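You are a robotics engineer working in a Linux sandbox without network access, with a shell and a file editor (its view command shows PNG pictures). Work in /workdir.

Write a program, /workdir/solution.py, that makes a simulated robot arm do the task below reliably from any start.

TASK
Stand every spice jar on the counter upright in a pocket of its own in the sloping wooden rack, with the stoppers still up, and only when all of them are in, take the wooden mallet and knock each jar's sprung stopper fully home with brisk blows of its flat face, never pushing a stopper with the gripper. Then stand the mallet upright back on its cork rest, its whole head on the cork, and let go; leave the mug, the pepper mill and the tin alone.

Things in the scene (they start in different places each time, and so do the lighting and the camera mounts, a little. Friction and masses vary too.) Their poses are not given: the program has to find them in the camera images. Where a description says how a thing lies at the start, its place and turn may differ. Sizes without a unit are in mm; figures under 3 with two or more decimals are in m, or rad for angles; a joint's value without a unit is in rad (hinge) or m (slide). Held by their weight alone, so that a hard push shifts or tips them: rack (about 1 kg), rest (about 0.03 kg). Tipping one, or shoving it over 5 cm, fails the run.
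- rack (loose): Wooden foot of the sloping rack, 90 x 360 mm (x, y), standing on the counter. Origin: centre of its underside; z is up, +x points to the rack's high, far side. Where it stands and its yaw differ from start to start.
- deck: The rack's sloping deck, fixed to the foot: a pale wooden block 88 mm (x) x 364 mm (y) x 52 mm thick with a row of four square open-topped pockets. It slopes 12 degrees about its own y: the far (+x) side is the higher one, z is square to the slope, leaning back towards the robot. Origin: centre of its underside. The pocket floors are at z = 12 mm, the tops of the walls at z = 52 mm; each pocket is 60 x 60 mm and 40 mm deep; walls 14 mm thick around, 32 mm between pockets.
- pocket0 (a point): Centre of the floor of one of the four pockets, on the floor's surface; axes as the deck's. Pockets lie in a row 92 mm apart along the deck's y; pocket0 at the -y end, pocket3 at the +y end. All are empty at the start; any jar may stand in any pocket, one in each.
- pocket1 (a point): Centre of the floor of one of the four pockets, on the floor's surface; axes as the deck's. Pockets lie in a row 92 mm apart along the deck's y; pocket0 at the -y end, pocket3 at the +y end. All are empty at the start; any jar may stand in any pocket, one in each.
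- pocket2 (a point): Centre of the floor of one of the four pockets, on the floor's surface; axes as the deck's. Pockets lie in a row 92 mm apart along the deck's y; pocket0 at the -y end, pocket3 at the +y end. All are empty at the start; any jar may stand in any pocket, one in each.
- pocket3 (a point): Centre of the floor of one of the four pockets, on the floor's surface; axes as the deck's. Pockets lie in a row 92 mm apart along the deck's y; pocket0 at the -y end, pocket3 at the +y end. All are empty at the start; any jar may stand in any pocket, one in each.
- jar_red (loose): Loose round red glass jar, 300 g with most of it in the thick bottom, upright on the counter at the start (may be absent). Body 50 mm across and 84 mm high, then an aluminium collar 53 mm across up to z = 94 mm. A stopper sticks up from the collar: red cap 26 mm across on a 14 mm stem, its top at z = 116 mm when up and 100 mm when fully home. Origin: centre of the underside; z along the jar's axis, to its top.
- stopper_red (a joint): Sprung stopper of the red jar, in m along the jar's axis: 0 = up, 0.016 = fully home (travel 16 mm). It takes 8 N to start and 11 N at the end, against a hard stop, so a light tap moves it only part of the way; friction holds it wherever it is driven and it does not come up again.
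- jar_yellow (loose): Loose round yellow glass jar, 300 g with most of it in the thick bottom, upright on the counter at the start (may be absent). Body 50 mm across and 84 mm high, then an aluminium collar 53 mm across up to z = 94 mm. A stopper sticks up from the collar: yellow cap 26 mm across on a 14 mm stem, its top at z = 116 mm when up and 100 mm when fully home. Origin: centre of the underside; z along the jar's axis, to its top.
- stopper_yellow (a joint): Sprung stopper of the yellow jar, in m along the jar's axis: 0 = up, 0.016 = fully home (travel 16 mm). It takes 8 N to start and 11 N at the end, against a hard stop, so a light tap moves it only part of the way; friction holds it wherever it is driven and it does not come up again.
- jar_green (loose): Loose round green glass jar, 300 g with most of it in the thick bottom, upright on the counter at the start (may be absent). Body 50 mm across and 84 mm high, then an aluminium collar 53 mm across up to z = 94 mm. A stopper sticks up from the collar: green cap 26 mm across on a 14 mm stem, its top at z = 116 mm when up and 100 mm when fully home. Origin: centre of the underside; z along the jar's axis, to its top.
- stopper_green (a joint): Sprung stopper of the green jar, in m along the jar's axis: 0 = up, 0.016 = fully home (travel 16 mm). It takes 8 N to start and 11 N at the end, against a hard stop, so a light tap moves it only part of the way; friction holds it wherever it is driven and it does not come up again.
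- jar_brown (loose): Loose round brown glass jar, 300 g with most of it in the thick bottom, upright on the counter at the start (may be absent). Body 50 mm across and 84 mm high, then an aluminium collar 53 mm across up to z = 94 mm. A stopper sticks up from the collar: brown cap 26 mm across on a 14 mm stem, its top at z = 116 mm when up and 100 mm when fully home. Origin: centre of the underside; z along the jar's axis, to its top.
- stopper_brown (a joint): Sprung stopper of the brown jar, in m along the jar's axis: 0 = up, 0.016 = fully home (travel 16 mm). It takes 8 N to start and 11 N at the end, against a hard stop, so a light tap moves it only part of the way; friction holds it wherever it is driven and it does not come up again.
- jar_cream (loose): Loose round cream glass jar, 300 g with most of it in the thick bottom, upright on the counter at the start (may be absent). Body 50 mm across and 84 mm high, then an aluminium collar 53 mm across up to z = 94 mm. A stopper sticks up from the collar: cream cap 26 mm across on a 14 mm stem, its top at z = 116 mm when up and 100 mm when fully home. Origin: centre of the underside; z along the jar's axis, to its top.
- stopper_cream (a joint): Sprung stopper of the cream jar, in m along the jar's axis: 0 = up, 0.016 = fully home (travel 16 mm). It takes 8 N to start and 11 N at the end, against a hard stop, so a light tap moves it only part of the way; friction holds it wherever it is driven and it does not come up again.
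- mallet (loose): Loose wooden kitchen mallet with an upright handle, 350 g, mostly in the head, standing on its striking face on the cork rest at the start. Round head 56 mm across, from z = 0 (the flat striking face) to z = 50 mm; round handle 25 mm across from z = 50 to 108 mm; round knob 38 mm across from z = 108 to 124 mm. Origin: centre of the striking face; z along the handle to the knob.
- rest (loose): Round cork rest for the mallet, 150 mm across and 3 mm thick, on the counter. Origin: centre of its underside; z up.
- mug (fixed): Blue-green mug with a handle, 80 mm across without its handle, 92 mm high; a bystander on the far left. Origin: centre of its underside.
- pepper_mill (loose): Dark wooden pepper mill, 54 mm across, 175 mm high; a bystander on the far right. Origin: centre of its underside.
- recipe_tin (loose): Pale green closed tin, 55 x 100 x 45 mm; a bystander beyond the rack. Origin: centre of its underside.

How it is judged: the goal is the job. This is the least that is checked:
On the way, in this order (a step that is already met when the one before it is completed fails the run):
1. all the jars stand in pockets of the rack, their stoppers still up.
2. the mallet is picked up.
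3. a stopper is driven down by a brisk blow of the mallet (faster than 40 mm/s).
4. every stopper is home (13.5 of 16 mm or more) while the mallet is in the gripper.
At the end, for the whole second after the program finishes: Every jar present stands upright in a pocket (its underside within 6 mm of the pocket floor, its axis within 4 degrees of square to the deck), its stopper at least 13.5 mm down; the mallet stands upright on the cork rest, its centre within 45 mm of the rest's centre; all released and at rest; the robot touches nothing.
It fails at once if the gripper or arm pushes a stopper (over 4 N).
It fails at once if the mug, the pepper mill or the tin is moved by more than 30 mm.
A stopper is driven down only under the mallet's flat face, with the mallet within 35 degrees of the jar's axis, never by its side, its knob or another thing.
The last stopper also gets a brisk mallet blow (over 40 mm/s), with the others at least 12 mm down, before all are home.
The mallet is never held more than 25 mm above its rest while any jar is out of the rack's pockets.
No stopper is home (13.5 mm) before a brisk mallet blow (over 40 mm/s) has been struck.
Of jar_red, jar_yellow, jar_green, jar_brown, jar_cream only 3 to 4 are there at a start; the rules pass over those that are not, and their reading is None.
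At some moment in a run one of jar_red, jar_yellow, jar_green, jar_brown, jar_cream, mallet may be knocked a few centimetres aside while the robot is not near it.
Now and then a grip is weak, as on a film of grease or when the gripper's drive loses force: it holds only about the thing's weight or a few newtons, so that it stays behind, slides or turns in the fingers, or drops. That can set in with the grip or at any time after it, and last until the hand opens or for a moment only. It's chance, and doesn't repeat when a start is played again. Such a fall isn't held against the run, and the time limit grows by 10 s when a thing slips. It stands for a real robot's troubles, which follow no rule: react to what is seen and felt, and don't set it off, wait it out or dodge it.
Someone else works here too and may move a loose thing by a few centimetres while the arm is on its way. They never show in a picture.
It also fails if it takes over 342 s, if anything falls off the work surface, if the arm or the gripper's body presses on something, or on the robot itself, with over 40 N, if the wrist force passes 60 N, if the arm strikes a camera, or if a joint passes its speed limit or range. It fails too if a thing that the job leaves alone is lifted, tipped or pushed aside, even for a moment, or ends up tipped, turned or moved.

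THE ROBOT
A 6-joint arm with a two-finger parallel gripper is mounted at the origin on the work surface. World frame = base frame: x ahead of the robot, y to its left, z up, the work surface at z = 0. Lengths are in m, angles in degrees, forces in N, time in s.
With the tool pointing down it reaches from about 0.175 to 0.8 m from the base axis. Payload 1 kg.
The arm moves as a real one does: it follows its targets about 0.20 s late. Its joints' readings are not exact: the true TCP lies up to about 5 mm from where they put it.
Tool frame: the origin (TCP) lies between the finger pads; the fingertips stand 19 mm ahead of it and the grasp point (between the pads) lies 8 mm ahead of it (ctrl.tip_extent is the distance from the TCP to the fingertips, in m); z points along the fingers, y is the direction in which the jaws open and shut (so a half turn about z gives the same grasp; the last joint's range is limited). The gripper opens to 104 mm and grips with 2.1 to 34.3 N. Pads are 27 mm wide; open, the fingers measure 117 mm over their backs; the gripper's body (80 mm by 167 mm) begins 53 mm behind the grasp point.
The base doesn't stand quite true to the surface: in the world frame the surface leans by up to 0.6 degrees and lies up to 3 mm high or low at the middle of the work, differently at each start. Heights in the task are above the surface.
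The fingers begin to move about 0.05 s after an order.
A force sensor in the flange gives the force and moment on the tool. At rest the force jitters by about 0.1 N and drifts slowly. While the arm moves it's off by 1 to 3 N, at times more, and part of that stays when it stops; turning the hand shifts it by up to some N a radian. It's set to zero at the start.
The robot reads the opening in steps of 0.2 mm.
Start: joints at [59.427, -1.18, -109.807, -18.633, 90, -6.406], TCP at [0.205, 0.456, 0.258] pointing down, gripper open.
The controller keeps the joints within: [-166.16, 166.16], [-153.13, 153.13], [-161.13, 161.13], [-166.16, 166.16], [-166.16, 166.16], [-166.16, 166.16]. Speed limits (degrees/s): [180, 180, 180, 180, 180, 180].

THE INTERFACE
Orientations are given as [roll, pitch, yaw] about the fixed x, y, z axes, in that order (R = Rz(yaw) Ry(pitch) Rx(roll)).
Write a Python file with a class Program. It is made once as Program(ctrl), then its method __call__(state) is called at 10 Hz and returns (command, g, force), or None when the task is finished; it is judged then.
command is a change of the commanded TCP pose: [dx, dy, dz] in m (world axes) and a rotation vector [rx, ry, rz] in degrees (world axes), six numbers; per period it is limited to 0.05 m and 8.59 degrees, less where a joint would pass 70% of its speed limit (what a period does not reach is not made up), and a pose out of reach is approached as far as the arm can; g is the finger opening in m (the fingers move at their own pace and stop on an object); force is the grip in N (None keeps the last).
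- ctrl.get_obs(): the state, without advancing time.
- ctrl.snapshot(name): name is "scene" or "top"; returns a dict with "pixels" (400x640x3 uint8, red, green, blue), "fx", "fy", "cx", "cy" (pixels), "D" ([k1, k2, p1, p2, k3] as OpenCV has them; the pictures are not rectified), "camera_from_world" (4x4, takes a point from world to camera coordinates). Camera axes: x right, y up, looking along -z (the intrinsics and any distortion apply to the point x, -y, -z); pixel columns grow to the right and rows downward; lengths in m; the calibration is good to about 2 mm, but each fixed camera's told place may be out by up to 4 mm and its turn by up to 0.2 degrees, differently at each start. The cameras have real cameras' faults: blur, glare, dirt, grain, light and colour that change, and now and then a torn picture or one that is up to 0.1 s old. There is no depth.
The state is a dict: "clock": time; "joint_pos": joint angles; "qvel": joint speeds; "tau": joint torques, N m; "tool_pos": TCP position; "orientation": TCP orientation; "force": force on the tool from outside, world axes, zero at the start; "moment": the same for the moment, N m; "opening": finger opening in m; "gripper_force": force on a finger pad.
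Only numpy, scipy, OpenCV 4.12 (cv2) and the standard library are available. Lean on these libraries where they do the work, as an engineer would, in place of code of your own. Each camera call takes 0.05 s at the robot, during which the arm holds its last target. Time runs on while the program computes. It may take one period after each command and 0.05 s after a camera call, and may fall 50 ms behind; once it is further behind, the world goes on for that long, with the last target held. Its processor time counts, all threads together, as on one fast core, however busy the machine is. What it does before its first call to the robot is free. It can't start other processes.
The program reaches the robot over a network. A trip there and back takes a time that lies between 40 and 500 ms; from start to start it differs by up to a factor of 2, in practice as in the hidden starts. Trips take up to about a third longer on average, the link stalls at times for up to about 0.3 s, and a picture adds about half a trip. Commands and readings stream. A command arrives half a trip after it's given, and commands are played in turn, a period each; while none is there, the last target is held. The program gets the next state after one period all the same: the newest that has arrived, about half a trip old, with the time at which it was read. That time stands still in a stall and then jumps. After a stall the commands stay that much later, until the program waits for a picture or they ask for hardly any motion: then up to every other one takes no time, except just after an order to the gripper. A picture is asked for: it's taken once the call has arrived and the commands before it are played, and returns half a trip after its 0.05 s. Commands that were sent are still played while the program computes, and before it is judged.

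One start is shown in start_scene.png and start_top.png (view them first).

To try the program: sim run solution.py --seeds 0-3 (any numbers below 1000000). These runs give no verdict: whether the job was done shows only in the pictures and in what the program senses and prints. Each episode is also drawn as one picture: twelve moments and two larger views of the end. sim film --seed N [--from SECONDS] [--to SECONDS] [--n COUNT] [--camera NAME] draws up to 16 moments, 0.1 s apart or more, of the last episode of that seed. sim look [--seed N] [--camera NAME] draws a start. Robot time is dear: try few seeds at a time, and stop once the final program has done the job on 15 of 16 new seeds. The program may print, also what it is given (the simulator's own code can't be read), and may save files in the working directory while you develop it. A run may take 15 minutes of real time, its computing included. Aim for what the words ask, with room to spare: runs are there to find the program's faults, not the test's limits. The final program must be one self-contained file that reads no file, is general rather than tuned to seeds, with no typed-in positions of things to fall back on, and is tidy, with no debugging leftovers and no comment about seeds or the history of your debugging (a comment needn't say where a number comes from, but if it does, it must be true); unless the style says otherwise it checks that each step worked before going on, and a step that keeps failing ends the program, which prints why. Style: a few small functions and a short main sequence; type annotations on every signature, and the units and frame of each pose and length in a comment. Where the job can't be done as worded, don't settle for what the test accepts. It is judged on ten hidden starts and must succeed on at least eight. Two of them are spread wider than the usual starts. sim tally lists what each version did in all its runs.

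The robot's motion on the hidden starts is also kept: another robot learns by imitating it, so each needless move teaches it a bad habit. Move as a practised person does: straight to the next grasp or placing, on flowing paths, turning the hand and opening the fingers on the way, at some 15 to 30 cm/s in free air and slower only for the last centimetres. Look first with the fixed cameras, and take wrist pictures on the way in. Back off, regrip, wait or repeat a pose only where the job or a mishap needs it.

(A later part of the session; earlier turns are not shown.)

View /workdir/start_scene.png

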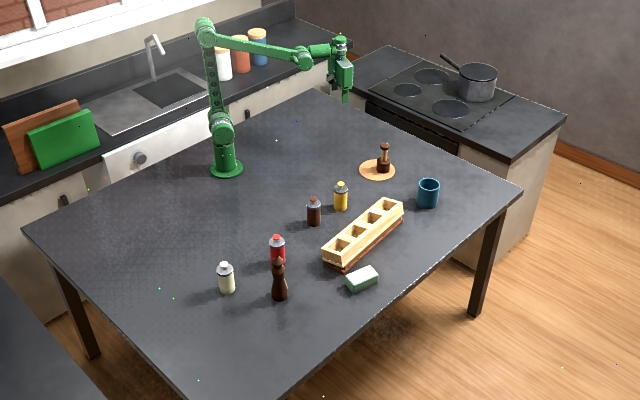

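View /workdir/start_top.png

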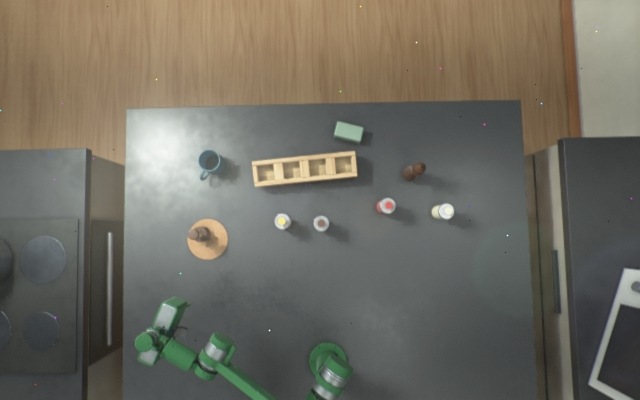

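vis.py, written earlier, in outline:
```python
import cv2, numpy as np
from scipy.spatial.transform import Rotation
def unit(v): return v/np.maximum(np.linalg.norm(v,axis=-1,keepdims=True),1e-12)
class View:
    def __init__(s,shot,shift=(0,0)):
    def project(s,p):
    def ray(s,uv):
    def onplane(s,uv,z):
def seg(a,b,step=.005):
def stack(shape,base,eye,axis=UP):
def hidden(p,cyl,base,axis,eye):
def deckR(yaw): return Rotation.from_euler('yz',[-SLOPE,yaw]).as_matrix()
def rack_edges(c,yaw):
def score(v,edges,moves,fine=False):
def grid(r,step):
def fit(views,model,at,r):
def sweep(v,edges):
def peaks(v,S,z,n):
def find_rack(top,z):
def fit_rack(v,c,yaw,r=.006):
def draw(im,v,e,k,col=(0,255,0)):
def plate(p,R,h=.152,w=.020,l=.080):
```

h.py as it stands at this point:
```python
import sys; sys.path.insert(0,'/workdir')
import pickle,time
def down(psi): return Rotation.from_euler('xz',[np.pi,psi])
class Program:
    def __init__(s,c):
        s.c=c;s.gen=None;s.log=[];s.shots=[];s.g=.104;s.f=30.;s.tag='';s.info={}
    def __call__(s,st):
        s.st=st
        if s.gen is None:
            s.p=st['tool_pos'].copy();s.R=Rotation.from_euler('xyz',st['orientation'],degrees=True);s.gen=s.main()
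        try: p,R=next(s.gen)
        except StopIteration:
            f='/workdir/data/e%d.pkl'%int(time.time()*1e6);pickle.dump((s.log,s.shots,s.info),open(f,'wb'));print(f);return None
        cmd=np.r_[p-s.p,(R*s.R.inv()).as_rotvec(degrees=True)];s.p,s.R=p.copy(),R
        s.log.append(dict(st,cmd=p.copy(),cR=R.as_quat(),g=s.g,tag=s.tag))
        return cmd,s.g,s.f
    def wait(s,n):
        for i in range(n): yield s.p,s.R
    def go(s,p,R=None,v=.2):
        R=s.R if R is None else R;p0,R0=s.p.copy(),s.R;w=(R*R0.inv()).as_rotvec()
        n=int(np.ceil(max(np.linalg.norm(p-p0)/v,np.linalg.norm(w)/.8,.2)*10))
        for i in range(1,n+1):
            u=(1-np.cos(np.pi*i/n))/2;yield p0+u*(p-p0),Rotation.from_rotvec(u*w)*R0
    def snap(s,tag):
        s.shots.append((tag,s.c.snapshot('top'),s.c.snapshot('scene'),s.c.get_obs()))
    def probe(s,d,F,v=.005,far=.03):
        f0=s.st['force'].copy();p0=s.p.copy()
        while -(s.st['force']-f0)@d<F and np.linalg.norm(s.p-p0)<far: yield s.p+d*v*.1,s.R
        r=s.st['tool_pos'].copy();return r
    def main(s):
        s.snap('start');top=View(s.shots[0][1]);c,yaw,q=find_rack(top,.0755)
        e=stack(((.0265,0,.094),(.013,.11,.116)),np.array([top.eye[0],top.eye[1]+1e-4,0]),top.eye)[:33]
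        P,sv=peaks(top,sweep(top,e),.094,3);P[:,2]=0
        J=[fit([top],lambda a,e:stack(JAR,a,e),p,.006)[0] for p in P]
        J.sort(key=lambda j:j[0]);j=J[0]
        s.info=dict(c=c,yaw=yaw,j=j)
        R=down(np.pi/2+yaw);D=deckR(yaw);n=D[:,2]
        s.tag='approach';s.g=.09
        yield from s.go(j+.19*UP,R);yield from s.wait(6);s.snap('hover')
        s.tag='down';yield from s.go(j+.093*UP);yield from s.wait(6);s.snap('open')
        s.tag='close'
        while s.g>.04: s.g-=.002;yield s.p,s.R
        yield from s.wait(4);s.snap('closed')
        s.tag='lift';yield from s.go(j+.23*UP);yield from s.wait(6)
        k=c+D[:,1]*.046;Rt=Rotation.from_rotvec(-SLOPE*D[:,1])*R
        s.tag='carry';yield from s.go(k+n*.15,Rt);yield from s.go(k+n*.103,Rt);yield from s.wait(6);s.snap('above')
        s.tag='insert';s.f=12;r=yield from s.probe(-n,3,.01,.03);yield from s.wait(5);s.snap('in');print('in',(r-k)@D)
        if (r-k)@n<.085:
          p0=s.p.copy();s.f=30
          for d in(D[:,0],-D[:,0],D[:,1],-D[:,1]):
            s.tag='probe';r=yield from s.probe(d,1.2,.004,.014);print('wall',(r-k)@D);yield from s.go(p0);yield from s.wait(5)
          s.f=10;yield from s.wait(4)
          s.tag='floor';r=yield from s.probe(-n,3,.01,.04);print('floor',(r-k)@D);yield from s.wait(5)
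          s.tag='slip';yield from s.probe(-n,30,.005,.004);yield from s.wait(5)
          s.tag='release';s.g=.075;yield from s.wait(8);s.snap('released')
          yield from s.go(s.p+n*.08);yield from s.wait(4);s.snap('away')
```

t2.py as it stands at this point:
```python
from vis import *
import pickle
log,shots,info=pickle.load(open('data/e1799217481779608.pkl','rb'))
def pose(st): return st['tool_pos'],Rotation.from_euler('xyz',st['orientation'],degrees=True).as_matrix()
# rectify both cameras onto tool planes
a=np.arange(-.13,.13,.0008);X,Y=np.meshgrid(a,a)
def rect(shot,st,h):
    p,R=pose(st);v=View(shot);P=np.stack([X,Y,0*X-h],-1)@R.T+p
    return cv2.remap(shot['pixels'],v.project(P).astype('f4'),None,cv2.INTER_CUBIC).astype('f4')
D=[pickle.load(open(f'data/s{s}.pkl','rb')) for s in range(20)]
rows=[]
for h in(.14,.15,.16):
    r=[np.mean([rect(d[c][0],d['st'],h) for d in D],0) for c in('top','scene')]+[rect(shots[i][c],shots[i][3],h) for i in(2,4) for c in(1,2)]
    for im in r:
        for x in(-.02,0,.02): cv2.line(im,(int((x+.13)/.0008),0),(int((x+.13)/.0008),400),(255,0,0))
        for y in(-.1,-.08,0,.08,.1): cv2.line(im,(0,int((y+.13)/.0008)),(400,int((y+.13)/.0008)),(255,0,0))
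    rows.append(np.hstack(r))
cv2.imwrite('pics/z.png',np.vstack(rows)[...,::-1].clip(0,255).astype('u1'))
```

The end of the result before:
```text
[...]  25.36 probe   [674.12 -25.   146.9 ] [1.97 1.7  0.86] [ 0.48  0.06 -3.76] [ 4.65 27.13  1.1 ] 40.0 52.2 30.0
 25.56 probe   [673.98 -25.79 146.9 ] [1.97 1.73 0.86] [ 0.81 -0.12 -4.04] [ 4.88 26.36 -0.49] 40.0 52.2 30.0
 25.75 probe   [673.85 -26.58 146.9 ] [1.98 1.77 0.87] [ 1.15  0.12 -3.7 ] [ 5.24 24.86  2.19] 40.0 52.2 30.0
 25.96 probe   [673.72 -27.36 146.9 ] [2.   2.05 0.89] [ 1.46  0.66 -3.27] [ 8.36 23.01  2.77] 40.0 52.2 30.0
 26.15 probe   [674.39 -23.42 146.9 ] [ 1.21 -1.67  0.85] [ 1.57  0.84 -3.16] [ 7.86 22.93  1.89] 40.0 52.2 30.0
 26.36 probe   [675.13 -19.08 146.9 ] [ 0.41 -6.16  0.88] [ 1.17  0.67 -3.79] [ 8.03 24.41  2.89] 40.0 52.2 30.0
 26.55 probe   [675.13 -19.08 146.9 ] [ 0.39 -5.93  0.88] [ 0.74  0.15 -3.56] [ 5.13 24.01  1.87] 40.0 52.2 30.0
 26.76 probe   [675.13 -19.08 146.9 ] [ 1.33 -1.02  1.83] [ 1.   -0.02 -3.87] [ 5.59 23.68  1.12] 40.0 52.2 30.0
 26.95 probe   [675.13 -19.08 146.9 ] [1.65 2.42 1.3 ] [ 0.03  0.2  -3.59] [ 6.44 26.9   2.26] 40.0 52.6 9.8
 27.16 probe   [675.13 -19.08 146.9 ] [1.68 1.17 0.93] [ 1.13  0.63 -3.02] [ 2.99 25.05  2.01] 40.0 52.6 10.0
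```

```bash
cd /workdir; cat > t4.py <<'E'
from vis import *
import pickle
log,shots,info=pickle.load(open('data/e1799217481779608.pkl','rb'))
r=[]
for i in(0,1,3,5):
    tag,a,b,st=shots[i];t=View(a);p,R=pose(st)
    x,q=fit([t],lambda a,e:plate(a,R),p,.012)
    im=cv2.resize(a['pixels'][...,::-1],None,fx=10,fy=10,interpolation=cv2.INTER_CUBIC);draw(im,t,plate(x,R),10,(0,0,255))
    u=(t.project(p+.15*UP)*10).astype(int);r.append(im[u[1]-400:u[1]+400,u[0]-230:u[0]+230])
    print(st['orientation'],st['joint_pos'],x-p)
cv2.imwrite('pics/z.png',np.hstack(r))
E
python3 t4.py
```

View /workdir/pics/z.png

```text
[-179.87457974    0.27687341   65.95528146] [  59.54755289   -1.18018309 -109.80809845  -18.33877446   90.09373699
   -6.40766205] [ 0.0015  -0.00275  0.     ]
[179.86638585  -0.30115275  80.21802186] [ -34.8802796     1.06840204 -119.14389547  -30.20555597   90.32939355
 -115.09796969] [-0.0055   0.00075  0.     ]
[179.85881025  -0.26858858  80.07207223] [ -34.84057147   12.89632923 -125.37904023  -48.29028332   90.30307062
 -114.91227333] [-0.006   0.0005  0.    ]
[167.90831263  -0.30493895  80.27485889] [ -6.19395284  31.53195704 -94.18456926 -47.80405582  89.5583681
 -86.48327328] [-0.0055  -0.00025  0.     ]
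```

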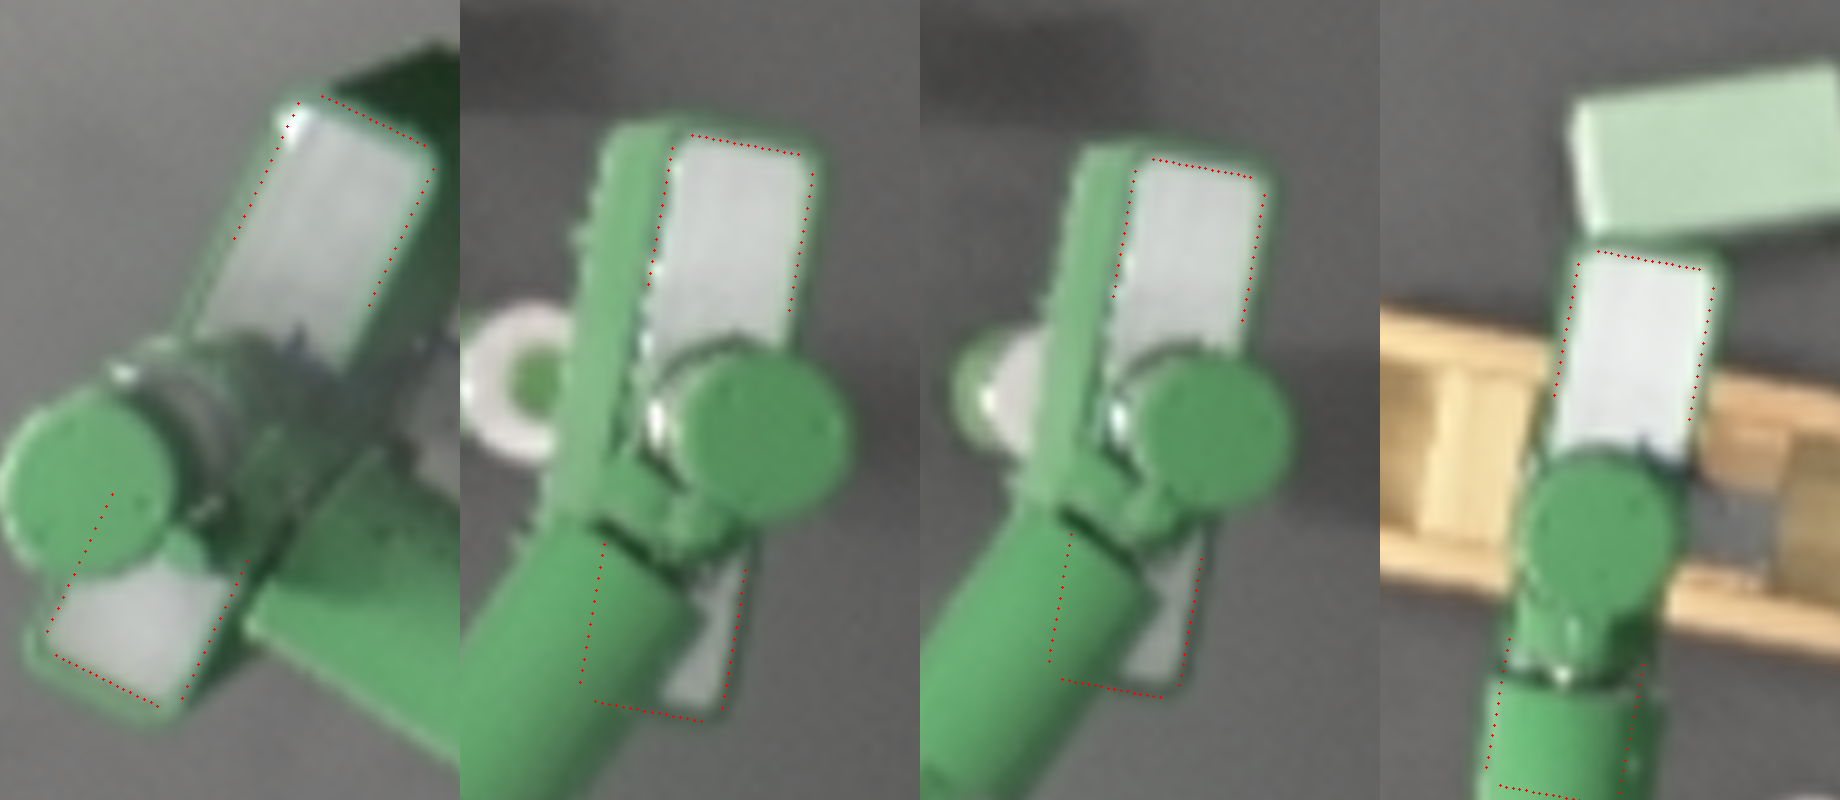

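```bash
cd /workdir; python3 - <<'E'
t=open('h.py').read();i=t.index("        s.tag='approach'")
open('e2.py','w').write(open('vis.py').read()+t[:i]+'''
        P,sv=peaks(top,sweep(top,stack(REST,np.array([.45,.3,0]),top.eye)),.003,1)
        m=fit([top],lambda a,e:stack(MALLET,a,e),P[0],.045)[0];print(m)
        for at,zs,g0,g1 in((m,(.112,.106,.101,.096,.091,.086),.05,.018),(j,(.092,.088,.084,.081,.078,.075,.072),.066,.044)):
            s.g=g0+.015;yield from s.go(at+.19*UP,R);yield from s.wait(5);s.snap('hover')
            for z in zs:
                s.tag='down';s.g=g0;yield from s.go(at+z*UP,v=.1);yield from s.wait(6)
                f=s.st['force'];s.g=g1;yield from s.wait(7);print(z,s.st['tool_pos'][2].round(4),f.round(1),s.st['opening'],s.st['gripper_force']);s.snap('closed');s.g=g0;yield from s.wait(3)
            yield from s.go(at+.19*UP)
''')
E
sim run e2.py --seeds 7
```

```text
seed 7: ran (36.74 s, 0.63 s of it while the program computed)
  peaks (forces smoothed over 0.04 s; joint_speed as a share of its limit): {'wrist_N': 1.54, 'joint_speed': 0.29}; upsets: ['jar_brown knocked at 33.3 s']
  printed:
    [0.38265113 0.37585054 0.003     ]
    0.112 0.1159 [-0.6  0.5  0.4] 0.037036 29.983456805348396
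    0.106 0.1098 [-0.5  0.4  0.7] 0.036642 32.043140090536326
    0.101 0.1048 [-0.2 -0.3 -0.3] 0.036642 30.00018149614334
    0.096 0.0999 [-0.8  0.8 -0.2] 0.036445 29.984295666217804
    0.091 0.0949 [-0.5  1.2  0.7] 0.036051 29.988478124141693
    0.086 0.0896 [-0.7 -0.1 -0.3] 0.035657 9.589638411998749
    0.092 0.0929 [-0.5  0.5  0.5] 0.052204999999999994 29.99998582236003
    0.088 0.0889 [0.2 0.6 0.3] 0.052204999999999994 29.991938386810943
    0.084 0.0849 [0.  0.1 1.1] 0.052008 29.9967972189188
    0.081 0.0819 [0.  0.2 0.3] 0.051810999999999996 29.999450147151947
    0.078 0.0789 [-0.   0.6  0. ] 0.051417 29.999980330467224
    0.075 0.0759 [-0.   0.2  0.4] 0.051810999999999996 15.935790538787842
    0.072 0.0729 [-0.1  0.5  0.8] 0.051417 29.999964237213135
    /workdir/data/e1799217733319934.pkl
seed 7 drawn, picture: /workdir/pics/film_24_7.png
1 run
```

```bash
cd /workdir; cat > p1.py <<'E'
"""Stand the spice jars in the rack, knock their stoppers home, and put the mallet back.

Lengths are in m, angles in rad, forces in N, times in s. Points and directions are in the world
frame as the top camera sees it, unless a comment names another frame. Things are found by matching
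their outlines to the edges in the pictures. The hand is found the same way, by the pale plate on
its back, so that the errors of the camera and of the joints cancel.
"""
from collections.abc import Callable, Generator, Sequence
from dataclasses import dataclass, field
from functools import cache
from itertools import permutations
from typing import Any

import cv2
import numpy as np
from scipy.optimize import linear_sum_assignment
from scipy.spatial.transform import Rotation

Array = np.ndarray
Shape = tuple[tuple[float, float, float], ...]  # coaxial cylinders: radius, from, to (m, own frame)
Model = Callable[[Array, Array], Array]  # (origin, camera position) -> outline
Steps = Generator[None, None, Any]  # robot action that yields once per control period

UP = np.array([0.0, 0.0, 1.0])
PERIOD = 0.1  # s

JAR: Shape = ((0.025, 0.0, 0.084), (0.0265, 0.084, 0.094), (0.013, 0.110, 0.116))
RACKED_JAR: Shape = ((0.025, 0.055, 0.084), *JAR[1:])  # what shows above a pocket's walls
MALLET: Shape = ((0.028, 0.0, 0.050), (0.0125, 0.050, 0.108), (0.019, 0.108, 0.124))
REST: Shape = ((0.075, 0.0, 0.003),)
MUG: Shape = ((0.040, 0.0, 0.092),)
MILL: Shape = ((0.026, 0.0, 0.045), (0.019, 0.045, 0.105), (0.021, 0.105, 0.130), (0.020, 0.145, 0.165))

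SLOPE = np.radians(12.0)
DECK_HEIGHT = 0.0755  # m, centre of the deck's top above the counter, measured with both cameras
POCKET_DEPTH = 0.040  # m
POCKET_Y = (-0.138, -0.046, 0.046, 0.138)  # m, deck frame
PLATE = (0.018, 0.0775, 0.147)  # m, tool frame: half width, half length, distance behind the TCP
WORK_CENTRE = np.array([0.5, 0.0, 0.0])  # m, middle of the searched part of the counter
WORK_HALF = (0.34, 0.66)  # m, its half size in x and y


# ---------------------------------------------------------------- outlines
# An outline is an N x 6 array: points (m, world) and the unit tangents there.

def unit(v: Array) -> Array:
    return v / np.maximum(np.linalg.norm(v, axis=-1, keepdims=True), 1e-12)


def segment(a: Sequence[float], b: Sequence[float], spacing: float) -> Array:
    """Outline of the straight edge from a to b."""
    span = np.subtract(b, a)
    count = max(1, round(np.linalg.norm(span) / spacing))
    return np.hstack([a + span * (np.arange(count)[:, None] + 0.5) / count, np.tile(unit(span), (count, 1))])


def placed(outline: Array, origin: Array, axes: Array) -> Array:
    """An outline taken from a thing's own frame to the world."""
    return np.hstack([outline[:, :3] @ axes.T + origin, outline[:, 3:] @ axes.T])


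@cache
def stack_outline(shape: Shape, degrees: int) -> Array:
    """Visible edges of a shape (own frame), seen from the +x side at this angle to its axis."""
    sin, cos = np.sin(np.radians(degrees + 0.01)), np.cos(np.radians(degrees + 0.01))
    parts = []
    for radius, low, high in shape:
        turn = np.linspace(0, 2 * np.pi, round(2 * np.pi * radius / 0.005), endpoint=False)
        ring = np.c_[radius * np.cos(turn), radius * np.sin(turn), 0 * turn, -np.sin(turn), np.cos(turn), 0 * turn]
        long = (high - low) * sin > 0.005
        parts += [ring + (0, 0, z, 0, 0, 0) for z in ((low, high) if long else (high if cos > 0 else low,))]
        if long:
            parts += [segment((0, y, low), (0, y, high), 0.005 / sin) for y in (-radius, radius)]
    edges = np.vstack(parts)
    for radius, low, high in shape:  # drop the points whose line of sight runs through a cylinder
        x, y, z = edges[:, :3].T
        enter, leave = np.sort([(low + 1e-4 - z) / cos, (high - 1e-4 - z) / cos], axis=0)
        nearest = np.clip(-x / sin, np.maximum(enter, 0), leave)
        edges = edges[(leave <= 0) | (np.hypot(x + nearest * sin, y) > radius - 2e-4)]
    return edges


def stack_model(shape: Shape, axis: Array = UP) -> Model:
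    """Model of a round thing; its origin is the centre of its underside."""
    def outline(origin: Array, eye: Array) -> Array:
        sight = unit(eye - origin)
        front = unit(sight - (sight @ axis) * axis)
        edges = stack_outline(shape, round(np.degrees(np.arccos(np.clip(sight @ axis, -1, 1)))))
        return placed(edges, origin, np.c_[front, np.cross(axis, front), axis])
    return outline


def deck_axes(yaw: float) -> Array:
    """The deck's x, y and z as columns, in the world."""
    return Rotation.from_euler("yz", [-SLOPE, yaw]).as_matrix()


def rack_model(yaw: float) -> Model:
    """Model of the deck's top and the pockets' rims; its origin is the centre of that top."""
    parts = []
    for y, half_x, half_y in [(0.0, 0.044, 0.182)] + [(y, 0.03, 0.03) for y in POCKET_Y]:
        corners = [(i * half_x, y + j * half_y, 0.0) for i, j in ((-1, -1), (1, -1), (1, 1), (-1, 1))]
        parts += [segment(corners[k - 1], corners[k], 0.01) for k in range(4)]
    edges, axes = np.vstack(parts), deck_axes(yaw)
    return lambda origin, eye: placed(edges, origin, axes)


def plate_outline(tcp: Array, axes: Array) -> Array:
    """Both ends of the plate on the hand's back, running anticlockwise as seen from above."""
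    width, length, behind = PLATE
    parts = []
    for side in (-1, 1):
        corners = [(side * x, side * y, -behind) for x, y in
                   ((-width, 0.04), (-width, length), (width, length), (width, 0.04))]
        parts += [segment(a, b, 0.002) for a, b in zip(corners, corners[1:])]
    return placed(np.vstack(parts), tcp, axes)


# ---------------------------------------------------------------- pictures

class View:
    """One picture with its camera model and its edges."""

    def __init__(self, shot: dict[str, Any], shift: Array) -> None:
        """shift (pixels) corrects the camera's told pose."""
        self.focal = np.array([shot["fx"], shot["fy"]])
        self.centre = np.array([shot["cx"], shot["cy"]]) + shift
        self.distortion = shot["D"]
        to_camera = np.diag([1.0, -1.0, -1.0]) @ np.asarray(shot["camera_from_world"])[:3]
        self.axes = to_camera[:, :3]
        self.eye = -self.axes.T @ to_camera[:, 3]
        self.colour = cv2.GaussianBlur(shot["pixels"].astype(np.float32), (0, 0), 0.7)
        self.dx = cv2.Sobel(self.colour, -1, 1, 0, scale=1 / 8)
        self.dy = cv2.Sobel(self.colour, -1, 0, 1, scale=1 / 8)
        xx, yy, xy = (cv2.transform(a * b, np.ones((1, 3))) for a, b in
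                      ((self.dx, self.dx), (self.dy, self.dy), (self.dx, self.dy)))
        noise = 4 * np.median((xx + yy)[::4, ::4]) + 12
        # Edge directions as doubled angles. `broad` ignores contrast, `sharp` peaks on the edge.
        energy = xx + yy + noise
        self.broad = cv2.merge([(xx - yy) / energy, 2 * xy / energy])
        self.sharp = self.broad * ((energy / noise) ** 0.35)[..., None]

    def project(self, points: Array) -> Array:
        """Pixel positions (column, row) of world points."""
        local = (points - self.eye) @ self.axes.T
        flat = local[..., :2] / local[..., 2:]
        k1, k2, p1, p2, k3 = self.distortion
        r2 = np.sum(flat * flat, axis=-1, keepdims=True)
        skew = np.array([p2, p1])
        bent = flat * (1 + r2 * (k1 + r2 * (k2 + r2 * k3)) + 2 * (flat @ skew)[..., None]) + r2 * skew
        return bent * self.focal + self.centre

    def sample(self, image: Array, outline: Array, moves: Array, smooth: bool) -> tuple[Array, Array]:
        """An image's values along the outline for each move (m, world), and the tangents in it."""
        points = outline[:, :3]
        pixels = self.project(points)
        tangents = unit(self.project(points + 0.001 * outline[:, 3:]) - pixels)
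        middle = points.mean(axis=0)
        shifts = self.project(middle + moves) - self.project(middle)
        columns, rows = (np.add.outer(shifts[:, i].astype(np.float32), pixels[:, i].astype(np.float32)) for i in (0, 1))
        values = cv2.remap(image, columns, rows, cv2.INTER_CUBIC if smooth else cv2.INTER_LINEAR)
        return values.reshape(len(moves), -1), tangents.astype(np.float32)

    def match(self, outline: Array, moves: Array, sharp: bool = False) -> Array:
        """How well the edges agree with the outline after each move; at most 1 unless sharp."""
        values, tangents = self.sample(self.sharp if sharp else self.broad, outline, moves, sharp)
        u, v = tangents.T
        return values @ np.c_[v * v - u * u, -2 * u * v].ravel() / len(outline)


def grid(half_x: float, half_y: float, step: float, half_z: float = 0.0) -> Array:
    """Moves (m, world) that fill a box around zero."""
    ticks = [np.arange(-round(half / step), round(half / step) + 1) * step for half in (half_x, half_y, half_z)]
    return np.stack(np.meshgrid(*ticks), axis=-1).reshape(-1, 3)


def match(views: Sequence[View], model: Model, origin: Array, moves: Array, sharp: bool = False) -> Array:
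    return np.mean([view.match(model(origin, view.eye), moves, sharp) for view in views], axis=0)


def quality(views: Sequence[View], model: Model, origin: Array) -> float:
    return float(match(views, model, origin, np.zeros((1, 3)))[0])


def refine(views: Sequence[View], model: Model, origin: Array, reach: float, rise: float = 0.0) -> Array:
    """The best origin within about `reach` sideways and `rise` in height of the given one."""
    for moves, sharp in ((grid(reach, reach, 0.003, rise), False),
                         (grid(0.003, 0.003, 0.001, rise / 3), True), (grid(0.001, 0.001, 0.00033), True)):
        origin = origin + moves[match(views, model, origin, moves, sharp).argmax()]
    return origin


def search(views: Sequence[View], model: Model, height: float, count: int) -> list[tuple[float, Array]]:
    """Quality and origin of the best few separate matches on the counter, best first."""
    tile = grid(0.065, 0.065, 0.005)
    centres = WORK_CENTRE + height * UP + grid(WORK_HALF[0] - 0.065, WORK_HALF[1] - 0.065, 0.135)
    places = (centres[:, None] + tile).reshape(-1, 3)
    scores = np.concatenate([match(views, model, centre, tile) for centre in centres])
    found = []
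    for _ in range(count):
        origin = refine(views, model, places[scores.argmax()], 0.006)
        found.append((quality(views, model, origin), origin))
        scores[np.linalg.norm(places - origin, axis=1) < 0.045] = -1
    return sorted(found, key=lambda item: -item[0])


def fit_rack(view: View, origin: Array, yaw: float, half: Sequence[float], turn: float) -> tuple[Array, float]:
    """The deck's best origin and yaw within `half` (x, y) and `turn` of the given ones."""
    degree = np.radians(1.0)
    for moves, span, step, sharp in ((grid(*half, 0.006), turn, 3 * degree, False),
                                     (grid(0.006, 0.006, 0.002), 2 * degree, degree, False),
                                     (grid(0.002, 0.002, 0.0005), 0.75 * degree, 0.25 * degree, True)):
        yaws = yaw + step * np.arange(-round(span / step), round(span / step) + 1)
        scores = np.array([match([view], rack_model(each), origin, moves, sharp) for each in yaws])
        best_yaw, best_move = np.unravel_index(scores.argmax(), scores.shape)
        origin, yaw = origin + moves[best_move], float(yaws[best_yaw])
    return origin, yaw


def fit_hand(view: View, tcp: Array, axes: Array) -> Array | None:
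    """Where the TCP is seen to be, near the expected place; None if the plate doesn't show."""
    paleness = np.array([[1.0, -1.0, 1.0]])  # high on the plate, low on its green rim
    slope = cv2.merge([cv2.transform(view.dx, paleness), cv2.transform(view.dy, paleness)])
    for moves in (grid(0.014, 0.014, 0.002), grid(0.002, 0.002, 0.0004)):
        values, tangents = view.sample(slope, plate_outline(tcp, axes), moves, True)
        inward = np.sum(values.reshape(len(moves), -1, 2) * (tangents[:, ::-1] * (1, -1)), axis=2)
        scores = inward.clip(0).mean(axis=1)
        tcp = tcp + moves[scores.argmax()]
    fit_hand.q = scores.max()
    return tcp if scores.max() > 5 else None
E
cat > t5.py <<'E'
from p1 import *
import pickle,time
cv2.setNumThreads(1)
np.set_printoptions(precision=3,suppress=True,linewidth=220)
Z=np.zeros(2);B=[]
for s in range(20):
    d=pickle.load(open(f'data/s{s}.pkl','rb'));t0=time.process_time()
    top=View(d['top'][0],Z);sc=View(d['scene'][0],Z)
    c,yaw=fit_rack(top,WORK_CENTRE+DECK_HEIGHT*UP,0,(.3,.36),.7)
    c2,_=fit_rack(sc,c,yaw,(.03,.03),0);sc.centre+=sc.project(c2)-sc.project(c);t1=time.process_time()
    st=d['st'];R=Rotation.from_euler('xyz',st['orientation'],degrees=True).as_matrix()
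    h=fit_hand(top,st['tool_pos'],R)-st['tool_pos'];B.append(h)
    print(s,c,round(np.degrees(yaw),1),h*1e3,round(fit_hand.q))
    for n,sh,z,k in(('rest',REST,0,2),('mallet',MALLET,.003,2),('mug',MUG,0,2),('mill',MILL,0,2),('jar',JAR,0,6)):
        r=search([top,sc],stack_model(sh),z,k)
        print('   ',n,*['%.2f(%.2f %.2f)'%(q,*p[:2]) for q,p in r],end='' if n!='mill' else '\n')
    print('  t',round(t1-t0,2),round(time.process_time()-t1,2))
print(np.mean(B,0)*1e3,np.std(B,0)*1e3)
for f in('e1799217481779608','e1799217733319934'):
  log,shots,info=pickle.load(open(f'data/{f}.pkl','rb'))
  for tag,a,b,st in shots:
    R=Rotation.from_euler('xyz',st['orientation'],degrees=True).as_matrix()
    print(tag,(fit_hand(View(a,Z),st['tool_pos'],R)-st['tool_pos'])*1e3,fit_hand.q)
E
OMP_NUM_THREADS=1 OPENBLAS_NUM_THREADS=1 python3 t5.py
```

```text
0 [ 0.671 -0.07   0.075] -11.3 [2.8 1.6 0. ] 35
    rest 0.57(0.47 0.46) 0.20(0.68 -0.20)    mallet 0.50(0.56 0.05) 0.49(0.49 0.47)    mug 0.62(0.70 0.42) 0.34(0.56 0.07)    mill 0.48(0.56 0.05) 0.41(0.56 -0.12)
    jar 0.76(0.56 0.05) 0.71(0.49 -0.42) 0.67(0.46 -0.12) 0.66(0.56 -0.12) 0.37(0.69 0.41) 0.33(0.65 -0.37)  t 0.52 0.39
1 [ 0.66  -0.007  0.075] 10.2 [-1.2  4.8  0. ] 30
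    rest 0.78(0.57 0.44) 0.42(0.79 0.03)    mallet 0.51(0.55 -0.03) 0.51(0.55 0.44)    mug 0.60(0.72 0.39) 0.42(0.53 0.43)    mill 0.46(0.55 -0.03) 0.38(0.41 -0.33)
    jar 0.79(0.33 -0.39) 0.75(0.41 -0.34) 0.73(0.55 -0.03) 0.69(0.38 0.21) 0.38(0.54 0.44) 0.38(0.73 0.39)  t 0.5 0.34
2 [0.631 0.011 0.075] -9.5 [3.6 0.  0. ] 25
    rest 0.87(0.49 0.33) 0.25(0.54 0.32)    mallet 0.51(0.50 0.34) 0.48(0.45 -0.12)    mug 0.57(0.68 0.36) 0.34(0.47 0.07)    mill 0.42(0.48 0.05) 0.42(0.45 -0.11)
    jar 0.78(0.45 -0.12) 0.74(0.47 -0.23) 0.73(0.48 0.05) 0.66(0.44 0.13) 0.37(0.68 0.36) 0.34(0.50 0.33)  t 0.5 0.34
3 [0.681 0.028 0.075] 1.8 [-0.4 -2.4  0. ] 36
    rest 0.83(0.39 0.35) 0.29(0.67 -0.07)    mallet 0.51(0.51 0.13) 0.50(0.39 0.32)    mug 0.62(0.73 0.40) 0.37(0.38 0.31)    mill 0.43(0.57 -0.15) 0.43(0.51 0.13)
    jar 0.78(0.47 -0.25) 0.78(0.57 -0.14) 0.74(0.51 0.13) 0.72(0.46 -0.12) 0.37(0.74 0.41) 0.35(0.67 -0.31)  t 0.42 0.35
4 [ 0.682 -0.067  0.075] -9.8 [-0.8 -0.8  0. ] 26
    rest 0.85(0.52 0.26) 0.26(0.64 -0.16)    mallet 0.55(0.55 -0.10) 0.50(0.46 0.07)    mug 0.63(0.72 0.42) 0.37(0.55 0.24)    mill 0.49(0.55 -0.10) 0.45(0.47 0.06)
    jar 0.80(0.55 -0.09) 0.78(0.42 -0.23) 0.77(0.46 0.07) 0.65(0.37 0.27) 0.37(0.73 0.43) 0.35(0.71 -0.36)  t 0.5 0.35
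5 [0.531 0.093 0.075] -5.0 [1.2 0.  0. ] 26
    rest 0.61(0.48 0.38) 0.26(0.51 0.01)    mallet 0.49(0.48 0.37) 0.47(0.42 0.13)    mug 0.47(0.65 0.38) 0.35(0.41 -0.26)    mill 0.44(0.47 -0.16) 0.42(0.42 0.12)
    jar 0.68(0.47 -0.16) 0.67(0.43 -0.26) 0.62(0.43 0.12) 0.51(0.44 0.24) 0.37(0.48 0.37) 0.32(0.65 0.38)  t 0.48 0.35
6 [ 0.545 -0.028  0.075] -2.8 [-2.4 -5.6  0. ] 31
    rest 0.72(0.55 0.40) 0.25(0.53 -0.12)    mallet 0.46(0.44 -0.04) 0.44(0.56 0.42)    mug 0.60(0.73 0.35) 0.35(0.55 -0.17)    mill 0.45(0.45 -0.04) 0.39(0.51 -0.30)
    jar 0.80(0.51 -0.30) 0.72(0.44 -0.04) 0.65(0.42 -0.15) 0.36(0.72 0.34) 0.28(0.59 0.37) 0.26(0.73 -0.34)  t 0.54 0.34
7 [ 0.594 -0.04   0.075] -6.3 [-3.6 -4.4  0. ] 39
    rest 0.80(0.40 0.38) 0.25(0.73 -0.03)    mallet 0.56(0.38 0.39) 0.45(0.47 0.21)    mug 0.66(0.68 0.39) 0.41(0.37 0.36)    mill 0.45(0.46 -0.17) 0.44(0.46 0.04)
    jar 0.75(0.45 0.04) 0.73(0.46 -0.17) 0.73(0.47 0.20) 0.39(0.68 0.38) 0.36(0.66 -0.37) 0.32(0.38 0.38)  t 0.5 0.34
8 [0.634 0.105 0.075] 6.5 [-0.4 -0.4  0. ] 35
    rest 0.56(0.50 0.45) 0.30(0.63 0.01)    mallet 0.60(0.49 0.42) 0.52(0.47 -0.01)    mug 0.64(0.69 0.36) 0.40(0.65 -0.04)    mill 0.55(0.47 -0.01) 0.39(0.40 -0.14)
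    jar 0.83(0.48 -0.01) 0.80(0.47 -0.45) 0.78(0.37 -0.22) 0.68(0.40 -0.14) 0.44(0.68 0.36) 0.37(0.67 -0.35)  t 0.5 0.32
9 [0.654 0.012 0.075] 6.3 [5.2 0.4 0. ] 29
    rest 0.76(0.47 0.41) 0.29(0.65 -0.08)    mallet 0.47(0.49 0.43) 0.47(0.53 0.07)    mug 0.51(0.70 0.44) 0.30(0.53 0.09)    mill 0.41(0.53 0.07) 0.34(0.49 -0.18)
    jar 0.72(0.53 0.07) 0.67(0.37 -0.41) 0.64(0.49 -0.18) 0.36(0.70 0.45) 0.27(0.48 0.43) 0.24(0.68 -0.12)  t 0.48 0.34
10 [ 0.673 -0.026  0.075] -8.2 [ 0.8 -0.8  0. ] 33
    rest 0.83(0.59 0.32) 0.26(0.81 0.03)    mallet 0.54(0.54 0.02) 0.53(0.58 0.34)    mug 0.65(0.72 0.39) 0.38(0.67 -0.17)    mill 0.56(0.55 0.02) 0.42(0.46 0.12)
    jar 0.82(0.54 0.02) 0.76(0.46 -0.39) 0.72(0.46 0.12) 0.39(0.71 0.38) 0.34(0.65 -0.35) 0.34(0.59 0.34)  t 0.46 0.34
11 [ 0.59  -0.082  0.075] -10.8 [-5.6 -3.2  0. ] 17
    rest 0.83(0.49 0.36) 0.29(0.55 0.22)    mallet 0.54(0.42 0.04) 0.48(0.40 -0.32)    mug 0.51(0.67 0.38) 0.38(0.39 -0.33)    mill 0.48(0.42 0.04) 0.38(0.40 -0.32)
    jar 0.80(0.40 -0.32) 0.76(0.50 -0.43) 0.69(0.43 0.22) 0.67(0.43 0.04) 0.32(0.67 0.38) 0.29(0.48 0.31)  t 0.48 0.34
12 [0.637 0.062 0.075] -7.5 [2.4 0.8 0. ] 30
    rest 0.86(0.50 0.40) 0.32(0.75 0.05)    mallet 0.52(0.48 0.19) 0.44(0.50 0.38)    mug 0.64(0.65 0.40) 0.36(0.49 0.20)    mill 0.39(0.48 0.18) 0.37(0.53 0.02)
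    jar 0.75(0.58 -0.19) 0.69(0.48 0.18) 0.66(0.53 0.03) 0.41(0.64 0.39) 0.32(0.48 0.35) 0.23(0.54 0.40)  t 0.48 0.34
13 [0.594 0.029 0.075] -5.5 [2.  1.2 0. ] 20
    rest 0.84(0.48 0.35) 0.25(0.72 0.38)    mallet 0.51(0.49 0.33) 0.46(0.37 -0.23)    mug 0.54(0.74 0.39) 0.35(0.36 -0.23)    mill 0.43(0.37 -0.22) 0.42(0.49 -0.04)
    jar 0.76(0.37 -0.22) 0.73(0.36 -0.37) 0.68(0.49 -0.04) 0.37(0.75 0.41) 0.24(0.49 0.32) 0.24(0.44 0.32)  t 0.46 0.31
14 [0.666 0.071 0.075] 8.5 [-4.   2.8  0. ] 29
    rest 0.82(0.38 0.44) 0.30(0.66 -0.12)    mallet 0.50(0.54 -0.01) 0.47(0.38 0.44)    mug 0.54(0.68 0.40) 0.33(0.36 0.44)    mill 0.49(0.54 -0.01) 0.34(0.43 -0.33)
    jar 0.73(0.42 -0.34) 0.72(0.54 -0.01) 0.43(0.57 0.29) 0.36(0.69 0.41) 0.33(0.38 0.44) 0.24(0.36 0.39)  t 0.44 0.31
15 [0.612 0.17  0.075] -10.2 [-0.4  1.6  0. ] 32
    rest 0.87(0.43 0.32) 0.28(0.57 0.03)    mallet 0.58(0.53 -0.07) 0.57(0.43 0.32)    mug 0.63(0.70 0.41) 0.41(0.54 -0.06)    mill 0.47(0.53 -0.07) 0.39(0.44 0.15)
    jar 0.82(0.53 -0.07) 0.71(0.44 0.15) 0.71(0.39 -0.41) 0.37(0.43 0.31) 0.36(0.71 0.42) 0.26(0.59 0.01)  t 0.44 0.31
16 [ 0.69  -0.05   0.075] -3.5 [-0.8 -3.2  0. ] 30
    rest 0.77(0.40 0.28) 0.28(0.82 0.00)    mallet 0.51(0.41 0.27) 0.49(0.40 -0.17)    mug 0.54(0.73 0.37) 0.38(0.55 -0.12)    mill 0.47(0.40 -0.17) 0.38(0.56 -0.11)
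    jar 0.77(0.40 -0.16) 0.77(0.47 0.10) 0.77(0.56 -0.11) 0.75(0.38 -0.27) 0.37(0.74 0.38) 0.31(0.41 0.26)  t 0.44 0.31
17 [ 0.675 -0.004  0.075] -3.0 [-4.  0.  0.] 32
    rest 0.55(0.57 0.37) 0.29(0.69 -0.13)    mallet 0.49(0.42 -0.06) 0.46(0.55 0.36)    mug 0.68(0.73 0.40) 0.43(0.43 0.11)    mill 0.47(0.42 -0.06) 0.45(0.44 0.09)
    jar 0.79(0.42 -0.05) 0.77(0.44 0.09) 0.64(0.41 0.22) 0.41(0.72 0.39) 0.37(0.67 -0.36) 0.27(0.55 0.35)  t 0.44 0.31
18 [0.641 0.035 0.075] -9.5 [ 1.2 -1.6  0. ] 31
    rest 0.74(0.54 0.40) 0.28(0.76 0.05)    mallet 0.54(0.49 -0.00) 0.49(0.46 0.17)    mug 0.59(0.70 0.37) 0.41(0.63 -0.11)    mill 0.51(0.49 -0.01) 0.42(0.45 0.16)
    jar 0.80(0.49 -0.00) 0.74(0.42 -0.29) 0.67(0.46 0.17) 0.65(0.56 0.13) 0.36(0.70 0.37) 0.25(0.54 0.39)  t 0.45 0.32
19 [ 0.61  -0.05   0.075] -10.0 [1.2 1.6 0. ] 36
    rest 0.78(0.40 0.40) 0.24(0.33 0.38)    mallet 0.49(0.46 -0.15) 0.48(0.38 0.39)    mug 0.64(0.67 0.43) 0.41(0.37 0.38)    mill 0.49(0.47 -0.14) 0.37(0.47 -0.34)
    jar 0.82(0.47 -0.14) 0.77(0.47 -0.33) 0.64(0.55 0.18) 0.37(0.64 -0.34) 0.36(0.67 0.44) 0.32(0.59 -0.20)  t 0.47 0.32
[-0.16 -0.38  0.  ] [2.714 2.438 0.   ]
start [-0.8 -0.4  0. ] 25.60346347464278
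hover [-4.  -0.8  0. ] 23.520645721529128
open [-3.6 -1.2  0. ] 22.01187138474876
closed [-3.6 -1.2  0. ] 22.94060579770312
above [-2.8 -3.6  0. ] 21.714420354935157
in [-2.8 -1.6  0. ] 21.682487105400934
released [-3.2 -1.6  0. ] 21.363053347126158
away [-3.2 -2.   0. ] 21.302791638193543
start [-3.6 -4.4  0. ] 39.066929949482315
hover [-2.4 -0.8  0. ] 32.32060629221977
closed [-2.  -0.8  0. ] 33.33107761992974
closed [-2.  -0.8  0. ] 33.683498171321375
closed [-2.  -0.8  0. ] 33.41981716607556
closed [-2.  -0.8  0. ] 34.25855892086651
closed [-2.  -0.8  0. ] 34.09632042029149
closed [-1.6 -0.4  0. ] 33.72680825390332
hover [-2. -2.  0.] 17.64989845547804
closed [-0.4 -2.   0. ] 18.5449529109922
closed [ 0. -2.  0.] 19.05570136232501
closed [-0.4 -2.   0. ] 18.893882785124013
closed [-0.4 -2.   0. ] 18.786039107099274
closed [-0.4 -2.   0. ] 18.705406968864818
closed [-0.4 -2.   0. ] 18.611274483010018
closed [-0.4 -1.6  0. ] 18.64323451214872
```

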